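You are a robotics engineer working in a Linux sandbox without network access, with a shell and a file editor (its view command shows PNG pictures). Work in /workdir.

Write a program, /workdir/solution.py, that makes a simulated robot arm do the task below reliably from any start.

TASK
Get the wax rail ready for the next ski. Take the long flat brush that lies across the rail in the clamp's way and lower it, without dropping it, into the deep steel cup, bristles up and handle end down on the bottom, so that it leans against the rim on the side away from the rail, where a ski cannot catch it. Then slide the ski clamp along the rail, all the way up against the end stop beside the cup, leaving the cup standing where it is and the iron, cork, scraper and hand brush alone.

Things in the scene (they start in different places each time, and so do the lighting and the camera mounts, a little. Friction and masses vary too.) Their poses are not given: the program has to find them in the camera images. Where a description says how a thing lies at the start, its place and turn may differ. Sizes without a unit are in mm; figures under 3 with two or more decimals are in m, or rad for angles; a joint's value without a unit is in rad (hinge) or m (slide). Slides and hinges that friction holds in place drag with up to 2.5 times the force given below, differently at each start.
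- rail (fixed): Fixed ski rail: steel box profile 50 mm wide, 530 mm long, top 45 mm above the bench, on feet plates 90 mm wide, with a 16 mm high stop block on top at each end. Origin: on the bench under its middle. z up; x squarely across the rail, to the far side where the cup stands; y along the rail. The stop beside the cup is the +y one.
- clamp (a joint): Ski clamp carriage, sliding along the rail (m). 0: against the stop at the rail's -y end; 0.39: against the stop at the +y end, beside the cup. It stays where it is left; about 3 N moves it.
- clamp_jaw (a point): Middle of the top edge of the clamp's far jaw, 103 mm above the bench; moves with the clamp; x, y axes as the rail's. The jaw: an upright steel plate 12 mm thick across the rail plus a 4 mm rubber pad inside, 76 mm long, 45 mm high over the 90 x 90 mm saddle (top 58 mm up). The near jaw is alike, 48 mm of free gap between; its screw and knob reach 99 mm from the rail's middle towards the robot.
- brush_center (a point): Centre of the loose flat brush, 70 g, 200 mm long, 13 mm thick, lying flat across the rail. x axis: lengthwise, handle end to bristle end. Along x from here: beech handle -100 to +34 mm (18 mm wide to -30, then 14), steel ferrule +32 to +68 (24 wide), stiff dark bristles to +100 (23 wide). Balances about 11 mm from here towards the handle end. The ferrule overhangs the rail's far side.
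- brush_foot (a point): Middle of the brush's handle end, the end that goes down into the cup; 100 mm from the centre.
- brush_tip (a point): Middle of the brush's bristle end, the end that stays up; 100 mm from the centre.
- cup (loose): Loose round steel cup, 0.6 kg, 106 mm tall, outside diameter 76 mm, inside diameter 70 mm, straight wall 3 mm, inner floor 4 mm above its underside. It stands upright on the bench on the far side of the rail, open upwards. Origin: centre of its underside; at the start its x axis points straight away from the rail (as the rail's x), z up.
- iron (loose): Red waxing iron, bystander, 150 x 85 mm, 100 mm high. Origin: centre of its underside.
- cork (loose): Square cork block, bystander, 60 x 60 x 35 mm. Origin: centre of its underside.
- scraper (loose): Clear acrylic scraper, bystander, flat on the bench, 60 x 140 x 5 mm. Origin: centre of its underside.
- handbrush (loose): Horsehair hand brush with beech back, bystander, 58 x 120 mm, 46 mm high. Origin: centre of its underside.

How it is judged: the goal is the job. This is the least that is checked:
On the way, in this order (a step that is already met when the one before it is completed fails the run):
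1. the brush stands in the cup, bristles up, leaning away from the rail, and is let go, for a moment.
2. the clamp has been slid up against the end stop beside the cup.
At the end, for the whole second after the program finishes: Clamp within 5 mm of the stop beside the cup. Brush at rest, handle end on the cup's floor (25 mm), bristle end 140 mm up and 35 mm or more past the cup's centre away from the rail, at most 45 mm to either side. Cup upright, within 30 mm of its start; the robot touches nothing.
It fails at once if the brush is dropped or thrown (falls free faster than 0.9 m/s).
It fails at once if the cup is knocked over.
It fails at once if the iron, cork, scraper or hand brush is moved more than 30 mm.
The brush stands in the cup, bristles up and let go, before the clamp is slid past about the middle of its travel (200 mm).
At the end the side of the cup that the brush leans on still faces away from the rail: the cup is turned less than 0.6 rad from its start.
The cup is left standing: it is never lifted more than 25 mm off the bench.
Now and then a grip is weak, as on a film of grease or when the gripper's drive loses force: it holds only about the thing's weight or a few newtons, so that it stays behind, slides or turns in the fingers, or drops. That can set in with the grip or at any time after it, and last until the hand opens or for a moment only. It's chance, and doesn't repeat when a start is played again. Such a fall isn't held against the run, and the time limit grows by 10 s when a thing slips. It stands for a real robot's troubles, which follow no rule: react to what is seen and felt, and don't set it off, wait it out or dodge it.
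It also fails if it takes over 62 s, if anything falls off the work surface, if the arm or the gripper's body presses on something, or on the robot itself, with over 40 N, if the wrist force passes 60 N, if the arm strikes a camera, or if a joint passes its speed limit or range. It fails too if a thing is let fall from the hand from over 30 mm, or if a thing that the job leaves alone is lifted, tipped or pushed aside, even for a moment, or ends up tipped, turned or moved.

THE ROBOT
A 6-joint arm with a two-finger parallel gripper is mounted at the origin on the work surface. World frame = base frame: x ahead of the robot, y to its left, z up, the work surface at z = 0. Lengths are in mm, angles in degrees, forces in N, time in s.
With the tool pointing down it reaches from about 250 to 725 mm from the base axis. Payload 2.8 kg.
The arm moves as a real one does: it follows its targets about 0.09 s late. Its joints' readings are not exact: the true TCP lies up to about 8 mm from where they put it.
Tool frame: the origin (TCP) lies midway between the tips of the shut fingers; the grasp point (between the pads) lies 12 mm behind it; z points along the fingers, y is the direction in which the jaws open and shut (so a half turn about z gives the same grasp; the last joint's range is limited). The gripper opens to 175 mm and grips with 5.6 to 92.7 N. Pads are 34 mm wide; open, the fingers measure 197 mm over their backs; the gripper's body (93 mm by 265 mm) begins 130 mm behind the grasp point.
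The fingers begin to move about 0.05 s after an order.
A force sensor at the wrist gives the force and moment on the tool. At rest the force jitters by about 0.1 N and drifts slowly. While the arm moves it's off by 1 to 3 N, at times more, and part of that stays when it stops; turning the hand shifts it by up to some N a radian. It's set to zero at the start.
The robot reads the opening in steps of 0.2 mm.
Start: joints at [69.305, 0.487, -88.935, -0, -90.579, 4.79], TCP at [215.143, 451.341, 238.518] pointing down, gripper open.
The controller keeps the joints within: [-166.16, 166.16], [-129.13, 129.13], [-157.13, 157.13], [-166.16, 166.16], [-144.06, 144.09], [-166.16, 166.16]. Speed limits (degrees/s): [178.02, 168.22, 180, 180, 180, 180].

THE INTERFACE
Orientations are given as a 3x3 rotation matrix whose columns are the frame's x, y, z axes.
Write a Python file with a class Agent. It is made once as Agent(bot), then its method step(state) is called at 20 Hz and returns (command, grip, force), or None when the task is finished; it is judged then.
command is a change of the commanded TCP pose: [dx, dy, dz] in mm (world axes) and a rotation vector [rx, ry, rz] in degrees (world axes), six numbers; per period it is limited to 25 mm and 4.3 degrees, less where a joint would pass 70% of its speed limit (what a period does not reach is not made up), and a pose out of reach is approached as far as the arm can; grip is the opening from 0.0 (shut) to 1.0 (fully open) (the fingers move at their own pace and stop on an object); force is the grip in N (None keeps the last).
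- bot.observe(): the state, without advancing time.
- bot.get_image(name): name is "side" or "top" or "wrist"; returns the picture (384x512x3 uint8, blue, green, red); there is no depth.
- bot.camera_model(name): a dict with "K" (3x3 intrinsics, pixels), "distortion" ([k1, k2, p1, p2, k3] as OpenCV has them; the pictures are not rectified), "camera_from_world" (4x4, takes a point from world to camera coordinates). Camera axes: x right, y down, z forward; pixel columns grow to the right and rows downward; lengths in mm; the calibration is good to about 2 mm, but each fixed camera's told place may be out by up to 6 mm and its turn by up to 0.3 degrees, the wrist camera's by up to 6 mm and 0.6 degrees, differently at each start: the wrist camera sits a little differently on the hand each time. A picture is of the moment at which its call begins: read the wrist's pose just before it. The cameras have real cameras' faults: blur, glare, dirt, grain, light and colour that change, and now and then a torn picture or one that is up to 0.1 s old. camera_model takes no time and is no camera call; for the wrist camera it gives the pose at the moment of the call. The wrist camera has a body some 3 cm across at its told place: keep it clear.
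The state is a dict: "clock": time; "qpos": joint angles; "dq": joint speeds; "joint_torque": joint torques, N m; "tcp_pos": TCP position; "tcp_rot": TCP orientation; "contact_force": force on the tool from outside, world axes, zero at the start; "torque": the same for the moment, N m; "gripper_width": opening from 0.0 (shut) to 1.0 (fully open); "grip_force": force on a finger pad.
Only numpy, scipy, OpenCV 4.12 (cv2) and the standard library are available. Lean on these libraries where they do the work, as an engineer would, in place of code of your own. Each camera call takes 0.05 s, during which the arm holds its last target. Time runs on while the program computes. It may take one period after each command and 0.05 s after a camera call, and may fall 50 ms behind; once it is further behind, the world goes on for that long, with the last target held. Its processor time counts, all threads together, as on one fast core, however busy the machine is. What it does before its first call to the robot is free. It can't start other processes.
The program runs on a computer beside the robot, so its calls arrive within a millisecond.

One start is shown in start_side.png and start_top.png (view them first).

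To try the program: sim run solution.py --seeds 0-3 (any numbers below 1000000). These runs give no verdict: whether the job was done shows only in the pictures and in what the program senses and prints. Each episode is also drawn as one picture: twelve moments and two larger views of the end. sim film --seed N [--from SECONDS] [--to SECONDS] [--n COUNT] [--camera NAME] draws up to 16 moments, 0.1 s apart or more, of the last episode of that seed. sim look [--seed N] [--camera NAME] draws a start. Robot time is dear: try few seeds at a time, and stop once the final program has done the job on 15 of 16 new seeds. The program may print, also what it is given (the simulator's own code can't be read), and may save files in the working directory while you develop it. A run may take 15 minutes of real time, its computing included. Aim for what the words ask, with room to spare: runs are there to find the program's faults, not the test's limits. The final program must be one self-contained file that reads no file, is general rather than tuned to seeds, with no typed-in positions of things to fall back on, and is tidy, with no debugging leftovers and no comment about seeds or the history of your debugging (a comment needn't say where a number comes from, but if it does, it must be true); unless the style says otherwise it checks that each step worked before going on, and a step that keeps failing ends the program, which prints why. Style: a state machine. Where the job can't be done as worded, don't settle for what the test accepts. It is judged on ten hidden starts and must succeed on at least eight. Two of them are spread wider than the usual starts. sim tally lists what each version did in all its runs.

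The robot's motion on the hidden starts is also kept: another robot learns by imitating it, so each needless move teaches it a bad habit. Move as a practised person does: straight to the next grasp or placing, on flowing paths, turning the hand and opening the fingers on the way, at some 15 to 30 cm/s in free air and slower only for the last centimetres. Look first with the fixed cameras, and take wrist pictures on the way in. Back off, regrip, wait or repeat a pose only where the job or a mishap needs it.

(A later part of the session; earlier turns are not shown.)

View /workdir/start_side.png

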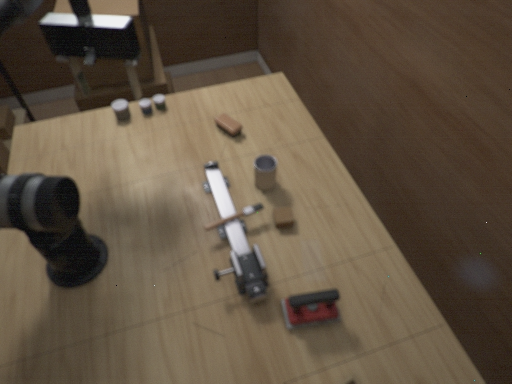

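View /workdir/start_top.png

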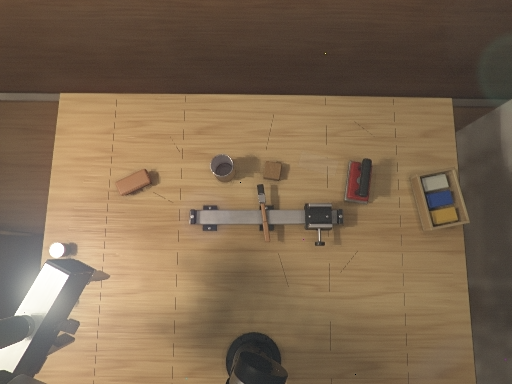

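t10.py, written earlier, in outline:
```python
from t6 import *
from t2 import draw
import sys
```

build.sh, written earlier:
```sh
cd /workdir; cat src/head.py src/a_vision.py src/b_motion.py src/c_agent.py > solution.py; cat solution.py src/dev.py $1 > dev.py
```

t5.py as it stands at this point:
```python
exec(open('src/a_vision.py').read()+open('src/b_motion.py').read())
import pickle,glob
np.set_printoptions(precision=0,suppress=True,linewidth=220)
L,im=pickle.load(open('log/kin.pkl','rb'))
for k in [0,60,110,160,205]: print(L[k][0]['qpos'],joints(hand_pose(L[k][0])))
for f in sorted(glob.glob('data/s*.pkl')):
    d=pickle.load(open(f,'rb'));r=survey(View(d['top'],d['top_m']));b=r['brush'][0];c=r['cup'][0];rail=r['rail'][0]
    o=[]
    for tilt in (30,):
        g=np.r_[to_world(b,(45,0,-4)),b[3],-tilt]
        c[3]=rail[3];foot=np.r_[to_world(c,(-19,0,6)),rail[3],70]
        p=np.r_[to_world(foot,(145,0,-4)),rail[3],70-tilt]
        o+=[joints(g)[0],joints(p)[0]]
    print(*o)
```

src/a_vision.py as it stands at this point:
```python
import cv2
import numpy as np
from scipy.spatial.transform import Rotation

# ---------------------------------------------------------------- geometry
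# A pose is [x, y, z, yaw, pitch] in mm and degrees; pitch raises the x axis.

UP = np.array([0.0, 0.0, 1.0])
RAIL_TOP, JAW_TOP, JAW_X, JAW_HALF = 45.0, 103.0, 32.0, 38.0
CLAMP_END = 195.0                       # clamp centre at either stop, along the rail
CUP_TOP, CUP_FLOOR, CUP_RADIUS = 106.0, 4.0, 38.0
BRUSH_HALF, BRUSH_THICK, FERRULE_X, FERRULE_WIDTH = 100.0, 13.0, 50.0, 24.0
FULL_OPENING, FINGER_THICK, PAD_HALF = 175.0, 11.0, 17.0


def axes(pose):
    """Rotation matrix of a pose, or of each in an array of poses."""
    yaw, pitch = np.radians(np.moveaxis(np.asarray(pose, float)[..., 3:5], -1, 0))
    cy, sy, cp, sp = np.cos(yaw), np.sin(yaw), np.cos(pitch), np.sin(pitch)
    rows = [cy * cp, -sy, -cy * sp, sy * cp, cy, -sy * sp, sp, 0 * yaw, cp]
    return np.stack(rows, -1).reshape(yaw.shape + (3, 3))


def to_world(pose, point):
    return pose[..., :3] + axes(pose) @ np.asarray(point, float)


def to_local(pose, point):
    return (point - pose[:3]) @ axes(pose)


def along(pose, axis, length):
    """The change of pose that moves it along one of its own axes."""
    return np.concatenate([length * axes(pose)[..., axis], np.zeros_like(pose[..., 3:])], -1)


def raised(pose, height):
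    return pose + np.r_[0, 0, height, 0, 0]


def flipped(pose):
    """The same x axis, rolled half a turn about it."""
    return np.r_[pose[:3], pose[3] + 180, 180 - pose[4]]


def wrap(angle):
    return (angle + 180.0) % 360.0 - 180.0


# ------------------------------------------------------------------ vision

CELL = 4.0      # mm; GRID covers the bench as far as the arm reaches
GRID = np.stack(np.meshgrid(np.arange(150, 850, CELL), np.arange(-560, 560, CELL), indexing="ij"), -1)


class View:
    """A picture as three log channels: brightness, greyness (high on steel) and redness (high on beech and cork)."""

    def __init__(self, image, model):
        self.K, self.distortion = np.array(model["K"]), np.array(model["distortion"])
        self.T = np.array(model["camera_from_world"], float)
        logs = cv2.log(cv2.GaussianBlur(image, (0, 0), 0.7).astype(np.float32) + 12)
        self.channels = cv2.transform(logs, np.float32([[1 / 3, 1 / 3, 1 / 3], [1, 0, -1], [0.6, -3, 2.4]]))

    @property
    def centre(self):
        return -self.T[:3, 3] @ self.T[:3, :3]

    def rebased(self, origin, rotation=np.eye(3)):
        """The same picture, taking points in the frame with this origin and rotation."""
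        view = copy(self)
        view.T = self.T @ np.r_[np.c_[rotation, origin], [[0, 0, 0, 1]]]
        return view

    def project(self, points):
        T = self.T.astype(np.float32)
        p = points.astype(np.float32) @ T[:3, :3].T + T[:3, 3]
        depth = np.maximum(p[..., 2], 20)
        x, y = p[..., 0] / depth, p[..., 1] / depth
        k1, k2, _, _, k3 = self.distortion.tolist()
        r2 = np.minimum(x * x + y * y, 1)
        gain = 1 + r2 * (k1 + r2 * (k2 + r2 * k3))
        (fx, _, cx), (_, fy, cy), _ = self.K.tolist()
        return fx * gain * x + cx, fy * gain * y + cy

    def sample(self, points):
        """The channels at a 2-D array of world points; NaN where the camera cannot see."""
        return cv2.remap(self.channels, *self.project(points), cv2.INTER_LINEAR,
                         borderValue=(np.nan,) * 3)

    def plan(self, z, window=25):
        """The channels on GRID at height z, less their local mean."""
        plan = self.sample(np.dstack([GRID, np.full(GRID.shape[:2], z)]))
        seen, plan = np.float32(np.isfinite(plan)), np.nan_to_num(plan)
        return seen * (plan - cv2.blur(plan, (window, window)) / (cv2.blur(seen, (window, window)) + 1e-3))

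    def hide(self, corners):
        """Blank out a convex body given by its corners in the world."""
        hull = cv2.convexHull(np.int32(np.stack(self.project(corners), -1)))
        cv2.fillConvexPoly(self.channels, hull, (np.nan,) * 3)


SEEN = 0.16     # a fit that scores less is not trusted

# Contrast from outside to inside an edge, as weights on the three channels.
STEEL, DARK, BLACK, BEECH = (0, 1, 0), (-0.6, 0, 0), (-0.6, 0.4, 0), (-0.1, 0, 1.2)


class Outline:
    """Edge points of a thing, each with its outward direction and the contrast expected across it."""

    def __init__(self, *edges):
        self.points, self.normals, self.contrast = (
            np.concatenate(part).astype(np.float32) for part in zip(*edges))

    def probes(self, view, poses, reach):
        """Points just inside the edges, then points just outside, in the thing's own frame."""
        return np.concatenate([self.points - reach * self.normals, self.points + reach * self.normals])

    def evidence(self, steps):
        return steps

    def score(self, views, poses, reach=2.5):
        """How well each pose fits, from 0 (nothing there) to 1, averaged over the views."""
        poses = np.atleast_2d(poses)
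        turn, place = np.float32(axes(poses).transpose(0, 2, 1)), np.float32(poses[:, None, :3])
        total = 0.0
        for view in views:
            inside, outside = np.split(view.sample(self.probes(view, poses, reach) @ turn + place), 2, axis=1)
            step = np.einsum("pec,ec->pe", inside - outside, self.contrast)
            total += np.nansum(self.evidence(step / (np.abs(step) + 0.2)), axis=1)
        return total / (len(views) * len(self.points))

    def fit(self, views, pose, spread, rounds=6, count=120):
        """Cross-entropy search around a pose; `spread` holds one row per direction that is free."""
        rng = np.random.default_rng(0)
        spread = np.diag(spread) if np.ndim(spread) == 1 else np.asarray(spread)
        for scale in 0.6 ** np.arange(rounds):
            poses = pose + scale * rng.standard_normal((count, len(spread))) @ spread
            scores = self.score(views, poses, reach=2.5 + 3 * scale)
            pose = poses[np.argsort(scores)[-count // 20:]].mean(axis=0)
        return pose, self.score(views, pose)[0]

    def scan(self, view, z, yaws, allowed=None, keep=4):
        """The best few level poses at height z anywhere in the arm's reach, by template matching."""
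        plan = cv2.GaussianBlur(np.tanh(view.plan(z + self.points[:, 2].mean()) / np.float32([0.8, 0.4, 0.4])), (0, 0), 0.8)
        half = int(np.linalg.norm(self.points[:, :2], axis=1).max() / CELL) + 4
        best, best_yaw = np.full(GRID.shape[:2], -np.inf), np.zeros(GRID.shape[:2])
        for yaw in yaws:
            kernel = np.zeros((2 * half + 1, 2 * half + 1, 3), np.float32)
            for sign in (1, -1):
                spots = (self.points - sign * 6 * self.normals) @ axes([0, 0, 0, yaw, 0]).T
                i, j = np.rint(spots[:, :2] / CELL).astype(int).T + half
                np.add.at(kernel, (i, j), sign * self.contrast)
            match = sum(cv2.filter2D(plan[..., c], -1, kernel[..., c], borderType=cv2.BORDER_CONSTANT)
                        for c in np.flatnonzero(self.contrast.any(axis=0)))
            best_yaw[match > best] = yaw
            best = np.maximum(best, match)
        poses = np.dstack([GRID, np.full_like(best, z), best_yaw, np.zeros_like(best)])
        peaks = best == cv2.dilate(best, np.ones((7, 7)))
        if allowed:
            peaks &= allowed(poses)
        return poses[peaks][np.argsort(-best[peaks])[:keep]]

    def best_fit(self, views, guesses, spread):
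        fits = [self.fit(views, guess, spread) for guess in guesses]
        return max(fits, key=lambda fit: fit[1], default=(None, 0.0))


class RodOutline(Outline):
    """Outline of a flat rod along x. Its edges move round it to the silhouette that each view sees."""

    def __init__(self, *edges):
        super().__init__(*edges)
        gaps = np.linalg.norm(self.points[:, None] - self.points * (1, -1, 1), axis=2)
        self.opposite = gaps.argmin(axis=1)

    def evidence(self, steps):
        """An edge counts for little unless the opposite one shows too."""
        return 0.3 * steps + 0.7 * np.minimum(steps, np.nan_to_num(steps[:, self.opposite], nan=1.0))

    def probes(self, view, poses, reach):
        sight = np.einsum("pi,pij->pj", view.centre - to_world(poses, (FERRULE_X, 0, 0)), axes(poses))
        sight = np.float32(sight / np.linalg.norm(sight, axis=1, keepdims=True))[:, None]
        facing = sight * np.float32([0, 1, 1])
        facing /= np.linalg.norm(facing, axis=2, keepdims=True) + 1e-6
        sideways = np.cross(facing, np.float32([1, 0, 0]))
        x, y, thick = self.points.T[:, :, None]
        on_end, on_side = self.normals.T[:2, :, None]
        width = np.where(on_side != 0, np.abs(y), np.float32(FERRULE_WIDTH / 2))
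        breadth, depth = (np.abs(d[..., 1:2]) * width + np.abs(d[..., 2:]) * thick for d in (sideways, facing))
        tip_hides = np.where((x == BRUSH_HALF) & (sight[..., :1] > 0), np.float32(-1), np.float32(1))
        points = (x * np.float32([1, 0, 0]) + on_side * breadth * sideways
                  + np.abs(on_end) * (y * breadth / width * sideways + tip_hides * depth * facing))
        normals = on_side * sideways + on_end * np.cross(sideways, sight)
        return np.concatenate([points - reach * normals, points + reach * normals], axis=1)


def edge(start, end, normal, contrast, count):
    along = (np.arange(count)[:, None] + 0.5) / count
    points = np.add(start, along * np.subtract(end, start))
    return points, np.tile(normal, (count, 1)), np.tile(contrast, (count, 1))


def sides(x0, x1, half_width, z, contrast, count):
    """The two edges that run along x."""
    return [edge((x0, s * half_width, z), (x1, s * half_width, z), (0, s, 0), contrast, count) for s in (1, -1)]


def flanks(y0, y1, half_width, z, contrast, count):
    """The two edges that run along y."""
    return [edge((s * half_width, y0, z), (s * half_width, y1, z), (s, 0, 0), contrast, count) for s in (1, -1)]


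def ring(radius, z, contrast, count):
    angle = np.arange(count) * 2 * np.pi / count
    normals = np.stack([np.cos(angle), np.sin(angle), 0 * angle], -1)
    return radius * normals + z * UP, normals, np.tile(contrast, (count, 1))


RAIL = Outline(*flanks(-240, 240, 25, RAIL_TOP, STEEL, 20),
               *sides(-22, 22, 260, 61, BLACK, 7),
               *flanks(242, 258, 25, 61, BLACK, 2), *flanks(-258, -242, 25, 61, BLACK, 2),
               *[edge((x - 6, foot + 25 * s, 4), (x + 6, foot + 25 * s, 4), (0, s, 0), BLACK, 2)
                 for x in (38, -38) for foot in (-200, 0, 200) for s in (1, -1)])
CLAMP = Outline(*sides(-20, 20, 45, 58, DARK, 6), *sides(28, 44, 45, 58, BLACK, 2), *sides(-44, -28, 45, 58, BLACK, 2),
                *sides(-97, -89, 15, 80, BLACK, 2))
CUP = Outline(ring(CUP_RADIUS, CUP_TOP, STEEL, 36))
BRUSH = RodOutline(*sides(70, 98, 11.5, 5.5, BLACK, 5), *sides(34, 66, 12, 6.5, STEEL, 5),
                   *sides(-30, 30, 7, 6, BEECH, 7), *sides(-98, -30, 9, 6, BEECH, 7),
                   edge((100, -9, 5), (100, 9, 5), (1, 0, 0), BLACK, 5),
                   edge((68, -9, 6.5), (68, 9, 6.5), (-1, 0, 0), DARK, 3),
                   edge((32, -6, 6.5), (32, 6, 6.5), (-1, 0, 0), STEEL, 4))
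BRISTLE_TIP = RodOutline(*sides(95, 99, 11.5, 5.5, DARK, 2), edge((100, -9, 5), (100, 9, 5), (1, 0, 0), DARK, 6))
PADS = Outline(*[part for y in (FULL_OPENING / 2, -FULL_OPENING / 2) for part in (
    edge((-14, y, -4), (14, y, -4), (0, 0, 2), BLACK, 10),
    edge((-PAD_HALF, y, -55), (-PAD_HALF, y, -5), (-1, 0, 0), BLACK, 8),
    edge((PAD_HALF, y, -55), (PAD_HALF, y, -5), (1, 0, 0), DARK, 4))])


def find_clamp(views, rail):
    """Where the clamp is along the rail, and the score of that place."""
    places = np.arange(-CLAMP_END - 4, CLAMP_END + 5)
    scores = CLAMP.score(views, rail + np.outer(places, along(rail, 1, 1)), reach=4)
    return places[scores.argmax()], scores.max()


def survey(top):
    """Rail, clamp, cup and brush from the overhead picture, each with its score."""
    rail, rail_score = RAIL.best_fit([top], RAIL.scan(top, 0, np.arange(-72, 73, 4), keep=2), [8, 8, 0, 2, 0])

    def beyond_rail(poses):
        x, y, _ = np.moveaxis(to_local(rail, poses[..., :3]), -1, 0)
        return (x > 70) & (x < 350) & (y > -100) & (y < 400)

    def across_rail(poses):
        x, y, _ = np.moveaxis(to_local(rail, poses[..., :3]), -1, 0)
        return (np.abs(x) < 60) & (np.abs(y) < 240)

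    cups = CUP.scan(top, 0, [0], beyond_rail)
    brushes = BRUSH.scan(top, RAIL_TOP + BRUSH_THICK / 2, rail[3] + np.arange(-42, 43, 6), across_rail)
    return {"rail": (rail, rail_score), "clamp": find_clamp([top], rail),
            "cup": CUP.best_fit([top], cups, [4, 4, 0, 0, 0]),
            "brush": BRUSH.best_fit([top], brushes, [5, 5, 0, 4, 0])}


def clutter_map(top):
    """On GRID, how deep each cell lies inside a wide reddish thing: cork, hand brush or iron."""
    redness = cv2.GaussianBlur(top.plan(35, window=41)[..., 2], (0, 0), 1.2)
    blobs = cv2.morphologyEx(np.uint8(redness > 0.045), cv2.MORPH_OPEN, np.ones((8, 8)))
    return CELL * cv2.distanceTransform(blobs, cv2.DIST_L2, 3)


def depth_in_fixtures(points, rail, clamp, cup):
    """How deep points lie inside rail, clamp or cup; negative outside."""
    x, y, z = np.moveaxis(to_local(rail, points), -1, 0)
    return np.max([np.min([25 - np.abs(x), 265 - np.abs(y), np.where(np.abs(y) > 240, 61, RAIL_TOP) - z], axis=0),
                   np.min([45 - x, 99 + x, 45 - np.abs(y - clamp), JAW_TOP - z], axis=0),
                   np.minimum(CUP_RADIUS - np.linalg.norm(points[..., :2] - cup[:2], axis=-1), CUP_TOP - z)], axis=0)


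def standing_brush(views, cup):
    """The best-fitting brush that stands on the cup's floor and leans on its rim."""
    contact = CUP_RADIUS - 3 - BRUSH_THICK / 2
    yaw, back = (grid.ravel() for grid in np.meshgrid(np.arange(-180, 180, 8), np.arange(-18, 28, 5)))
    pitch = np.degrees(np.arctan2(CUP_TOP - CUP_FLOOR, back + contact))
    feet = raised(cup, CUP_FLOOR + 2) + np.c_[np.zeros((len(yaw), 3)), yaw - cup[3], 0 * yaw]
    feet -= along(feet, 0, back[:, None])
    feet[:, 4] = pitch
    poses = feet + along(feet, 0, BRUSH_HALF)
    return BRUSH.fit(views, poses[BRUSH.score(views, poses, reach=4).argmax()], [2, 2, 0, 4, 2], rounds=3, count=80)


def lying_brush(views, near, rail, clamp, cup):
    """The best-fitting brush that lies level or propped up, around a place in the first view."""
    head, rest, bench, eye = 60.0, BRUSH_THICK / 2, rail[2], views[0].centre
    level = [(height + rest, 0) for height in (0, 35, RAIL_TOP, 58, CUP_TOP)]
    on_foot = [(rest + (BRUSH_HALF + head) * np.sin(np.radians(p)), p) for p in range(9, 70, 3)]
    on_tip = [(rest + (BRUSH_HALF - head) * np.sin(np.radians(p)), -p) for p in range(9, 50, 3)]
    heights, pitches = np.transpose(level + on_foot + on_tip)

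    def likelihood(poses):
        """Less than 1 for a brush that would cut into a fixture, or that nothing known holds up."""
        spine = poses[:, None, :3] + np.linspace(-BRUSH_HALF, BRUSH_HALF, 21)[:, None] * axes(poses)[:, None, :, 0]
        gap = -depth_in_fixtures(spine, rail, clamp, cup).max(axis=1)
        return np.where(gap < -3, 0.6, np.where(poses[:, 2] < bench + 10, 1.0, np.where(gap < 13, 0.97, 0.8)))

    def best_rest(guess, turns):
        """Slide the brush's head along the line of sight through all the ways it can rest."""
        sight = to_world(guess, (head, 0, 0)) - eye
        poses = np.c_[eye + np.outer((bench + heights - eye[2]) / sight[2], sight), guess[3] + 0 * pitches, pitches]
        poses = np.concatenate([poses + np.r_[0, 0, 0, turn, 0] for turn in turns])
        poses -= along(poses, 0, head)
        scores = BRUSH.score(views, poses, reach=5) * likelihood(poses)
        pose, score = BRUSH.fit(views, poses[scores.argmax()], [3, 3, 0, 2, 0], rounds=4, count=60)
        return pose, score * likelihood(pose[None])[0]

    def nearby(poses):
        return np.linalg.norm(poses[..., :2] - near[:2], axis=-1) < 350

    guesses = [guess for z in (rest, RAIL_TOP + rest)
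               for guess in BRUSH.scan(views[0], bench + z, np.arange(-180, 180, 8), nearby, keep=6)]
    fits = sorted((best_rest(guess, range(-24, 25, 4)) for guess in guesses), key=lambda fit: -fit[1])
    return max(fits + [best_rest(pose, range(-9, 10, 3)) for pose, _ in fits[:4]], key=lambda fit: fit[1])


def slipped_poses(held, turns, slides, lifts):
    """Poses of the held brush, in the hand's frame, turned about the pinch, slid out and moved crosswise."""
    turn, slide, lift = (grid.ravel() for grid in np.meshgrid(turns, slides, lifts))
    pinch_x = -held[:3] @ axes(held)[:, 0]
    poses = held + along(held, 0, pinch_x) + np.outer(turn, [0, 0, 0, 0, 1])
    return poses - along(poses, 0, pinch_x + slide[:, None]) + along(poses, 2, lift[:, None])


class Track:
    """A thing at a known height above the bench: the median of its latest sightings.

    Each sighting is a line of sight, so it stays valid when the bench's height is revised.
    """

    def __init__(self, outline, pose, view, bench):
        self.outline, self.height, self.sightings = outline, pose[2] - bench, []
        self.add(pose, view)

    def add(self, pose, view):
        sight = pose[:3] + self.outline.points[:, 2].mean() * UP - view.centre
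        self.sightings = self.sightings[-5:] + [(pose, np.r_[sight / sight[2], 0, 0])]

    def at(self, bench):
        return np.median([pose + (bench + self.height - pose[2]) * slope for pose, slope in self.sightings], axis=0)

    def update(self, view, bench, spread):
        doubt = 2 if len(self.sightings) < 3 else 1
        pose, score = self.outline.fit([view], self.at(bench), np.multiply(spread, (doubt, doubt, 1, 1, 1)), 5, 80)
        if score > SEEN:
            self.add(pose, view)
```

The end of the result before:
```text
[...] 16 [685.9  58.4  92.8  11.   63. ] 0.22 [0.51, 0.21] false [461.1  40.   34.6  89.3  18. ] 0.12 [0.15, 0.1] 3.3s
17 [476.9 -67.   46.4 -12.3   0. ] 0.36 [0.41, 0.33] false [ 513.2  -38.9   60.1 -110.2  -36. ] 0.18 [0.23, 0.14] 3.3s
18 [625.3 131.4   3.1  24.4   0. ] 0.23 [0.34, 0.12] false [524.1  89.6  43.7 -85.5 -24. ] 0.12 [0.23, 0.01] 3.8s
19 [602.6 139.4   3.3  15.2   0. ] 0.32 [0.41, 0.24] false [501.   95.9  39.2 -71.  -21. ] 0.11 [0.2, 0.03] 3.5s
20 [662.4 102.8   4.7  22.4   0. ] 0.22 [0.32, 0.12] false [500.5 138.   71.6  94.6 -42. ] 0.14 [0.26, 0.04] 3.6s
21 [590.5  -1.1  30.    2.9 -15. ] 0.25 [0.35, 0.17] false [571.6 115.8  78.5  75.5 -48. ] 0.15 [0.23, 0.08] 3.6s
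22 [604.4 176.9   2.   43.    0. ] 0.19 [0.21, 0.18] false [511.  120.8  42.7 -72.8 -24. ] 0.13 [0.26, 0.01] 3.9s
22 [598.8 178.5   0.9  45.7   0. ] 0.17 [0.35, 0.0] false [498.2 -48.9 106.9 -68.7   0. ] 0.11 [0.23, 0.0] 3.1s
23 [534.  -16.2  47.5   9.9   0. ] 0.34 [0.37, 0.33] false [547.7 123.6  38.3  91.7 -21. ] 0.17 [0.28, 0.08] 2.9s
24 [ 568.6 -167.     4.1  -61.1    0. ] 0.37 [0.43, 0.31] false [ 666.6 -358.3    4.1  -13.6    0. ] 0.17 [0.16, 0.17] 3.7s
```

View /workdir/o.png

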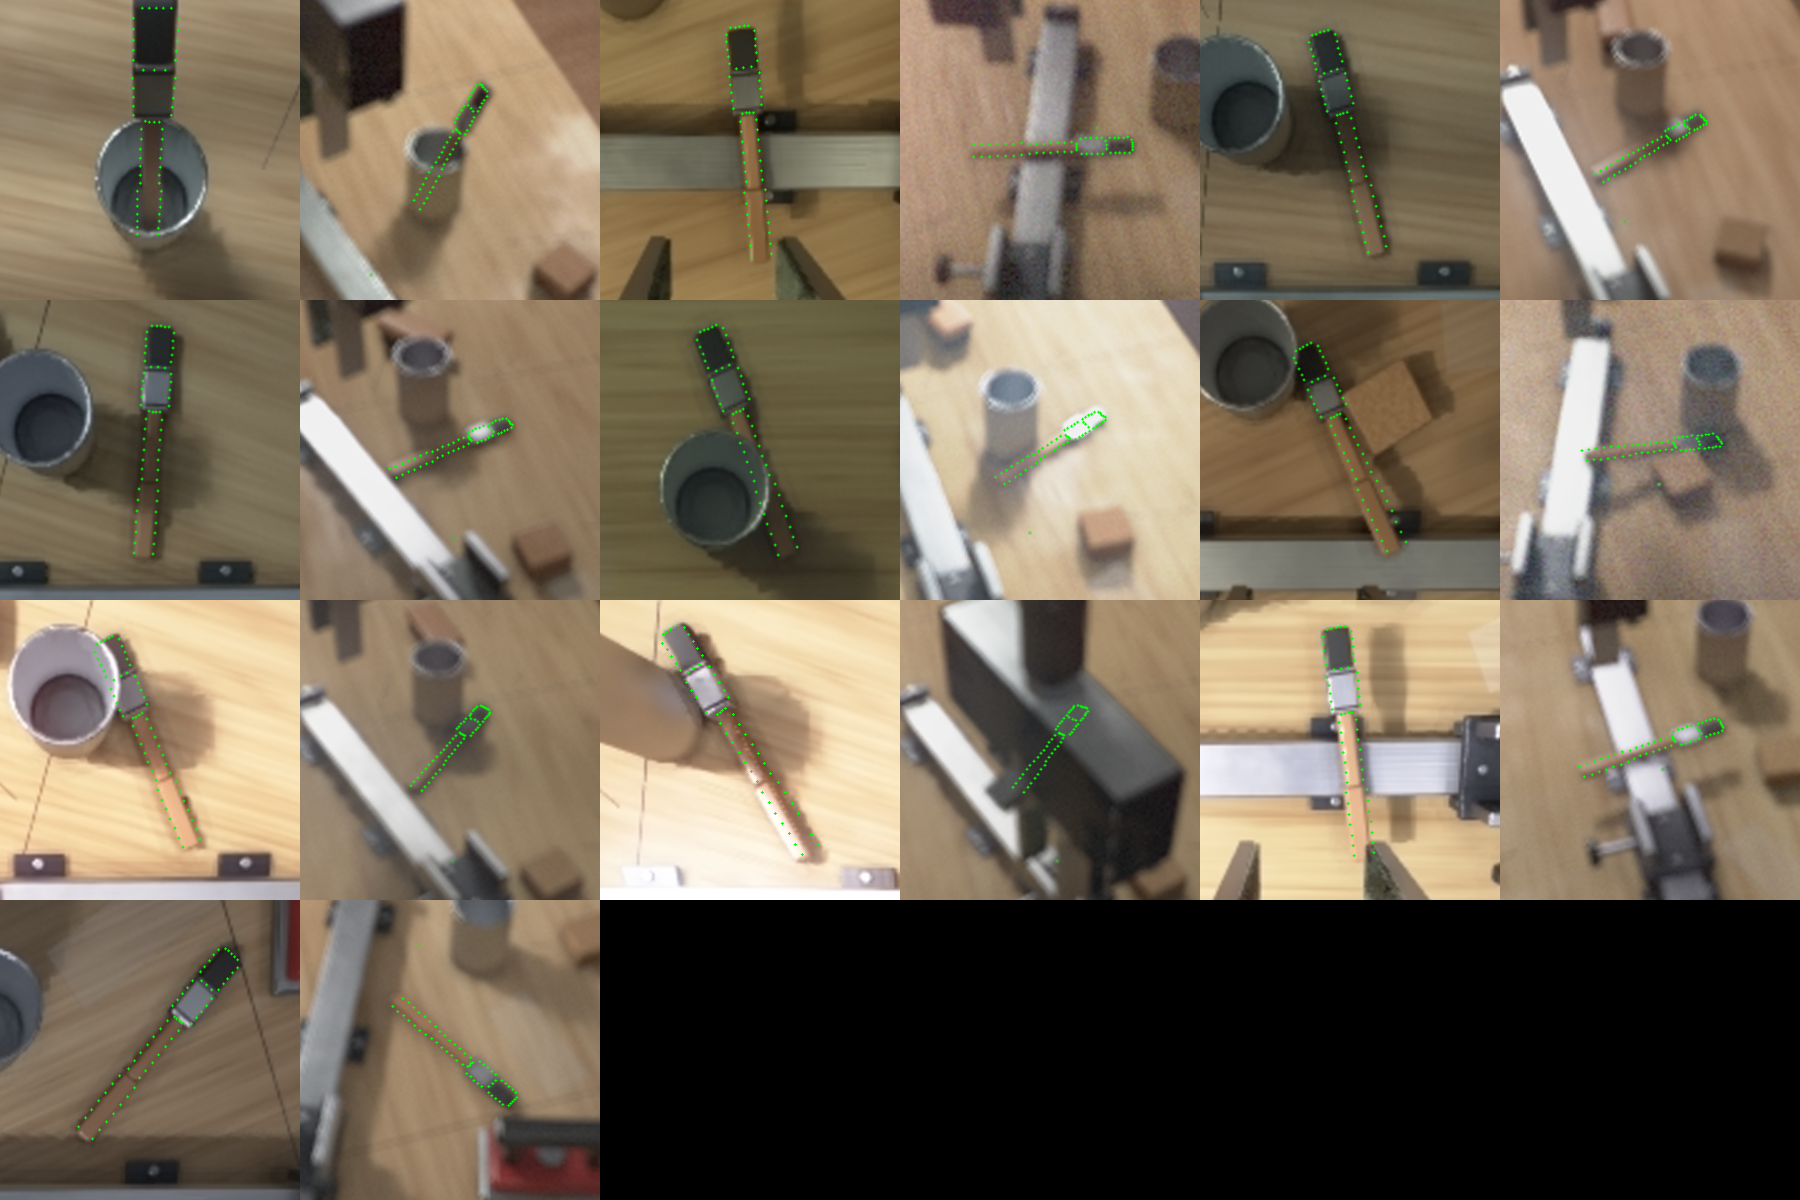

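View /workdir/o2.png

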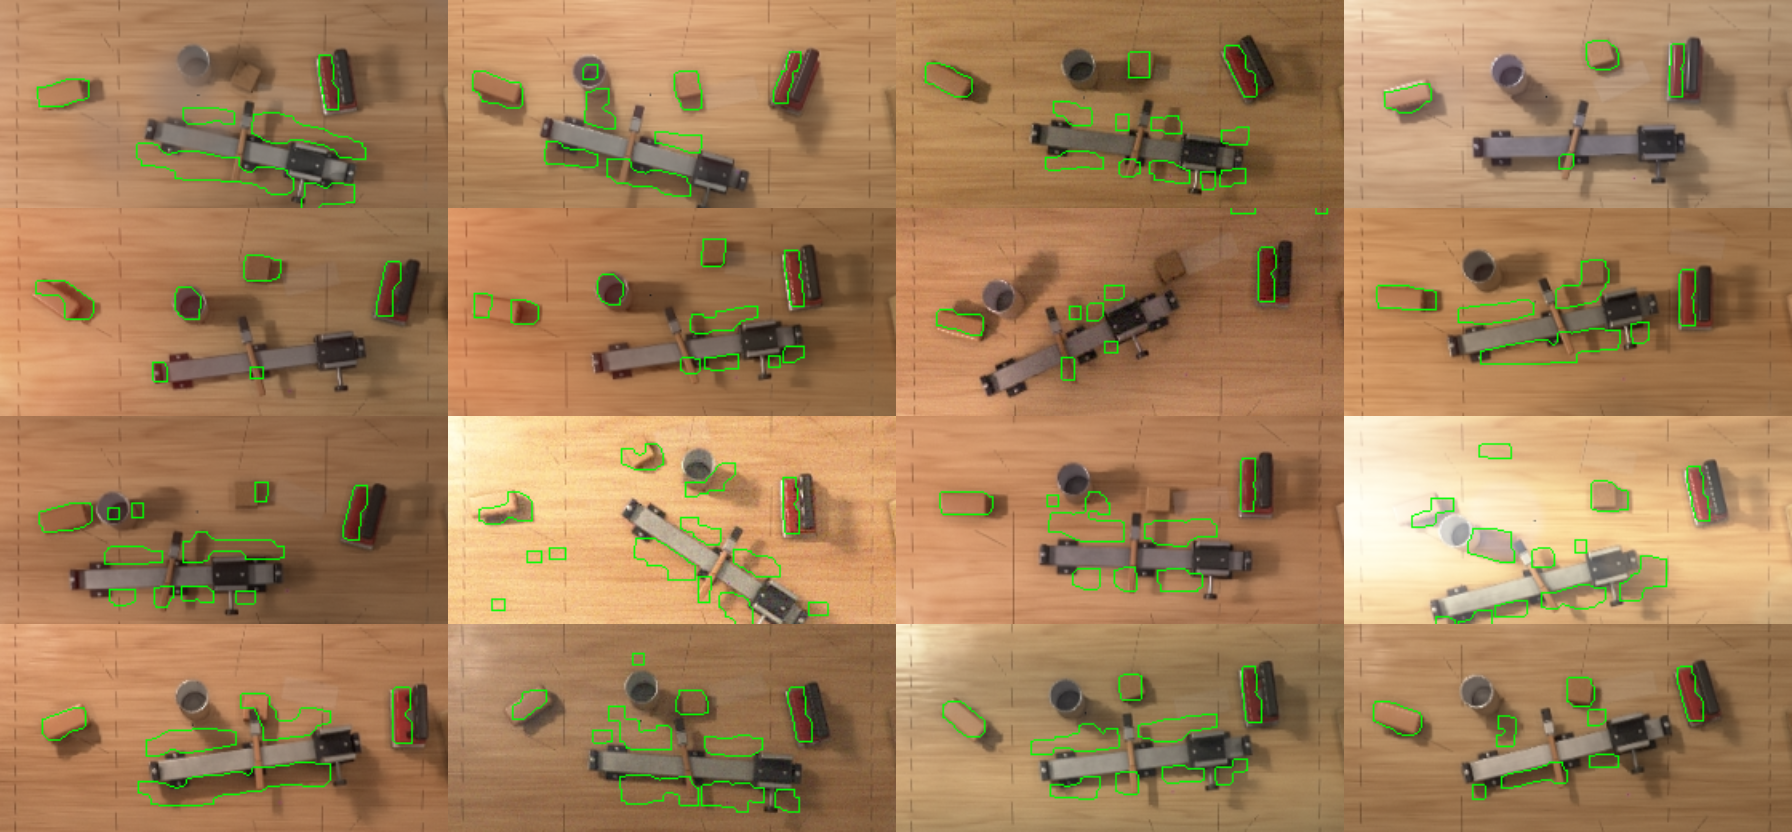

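```bash
cd /workdir; python3 - <<'E'
s=open('src/a_vision.py').read()
a=s.index("def clutter_map");b=s.index("def depth_in_fixtures")
s=s[:a]+'''def find_blocks(view, bench):
    """Poses of what looks like the cork, or a like-sized part of the hand brush."""
    fits = [BLOCK.fit([view], guess, [4, 4, 0, 4, 0], rounds=4, count=60)
            for guess in BLOCK.scan(view, bench, np.arange(0, 90, 10), keep=6)]
    return [pose for pose, score in fits if score > 0.7 * SEEN]


'''+s[b:]
s=s.replace("BRISTLE_TIP =","BLOCK = Outline(*sides(-26, 26, BLOCK_HALF, BLOCK_TOP, CORK, 8), *flanks(-26, 26, BLOCK_HALF, BLOCK_TOP, CORK, 8))\nBRISTLE_TIP =")
s=s.replace("STEEL, DARK, BLACK, BEECH = (0, 1, 0), (-0.6, 0, 0), (-0.6, 0.4, 0), (-0.1, 0, 1.2)","STEEL, DARK, BLACK = (0, 1, 0), (-0.6, 0, 0), (-0.6, 0.4, 0)\nBEECH, CORK = (-0.1, 0, 1.2), (0, 0, 1.5)")
s=s.replace("FULL_OPENING, FINGER_THICK, PAD_HALF = 175.0, 11.0, 17.0","BLOCK_HALF, BLOCK_TOP = 30.0, 35.0\nFULL_OPENING, PAD_HALF = 175.0, 17.0")
s=s.replace("def plan(self, z, window=25)","def plan(self, z)").replace("(window, window)","(25, 25)").replace("(0, 35, RAIL_TOP","(0, BLOCK_TOP, RAIL_TOP")
open('src/a_vision.py','w').write(s)
E
sh build.sh; cat > t13.py <<'E'
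from t10 import *
o=[]
for k in (16,17,18,19,20,21,22,23,24):
    r=load(k);w=[e for e in r['im'] if e['state']=='search'][0];v,L=mk(r,w)
    I=cv2.resize(w['im'][:250],None,fx=1.25,fy=1.25,interpolation=cv2.INTER_CUBIC)
    for p in find_blocks(v,L['rail'][2]):
        draw(I,v,BLOCK,p,1.25);u,x=v.project(p[None,:3]);cv2.putText(I,'%.2f'%BLOCK.score([v],p)[0],(int(u[0]*1.25),int(x[0]*1.25)-25),0,.5,(255,0,0))
    o.append(I)
cv2.imwrite('o.png',np.vstack([np.hstack(o[i:i+3]) for i in range(0,len(o),3)]))
E
python3 t13.py
```

View /workdir/o.png

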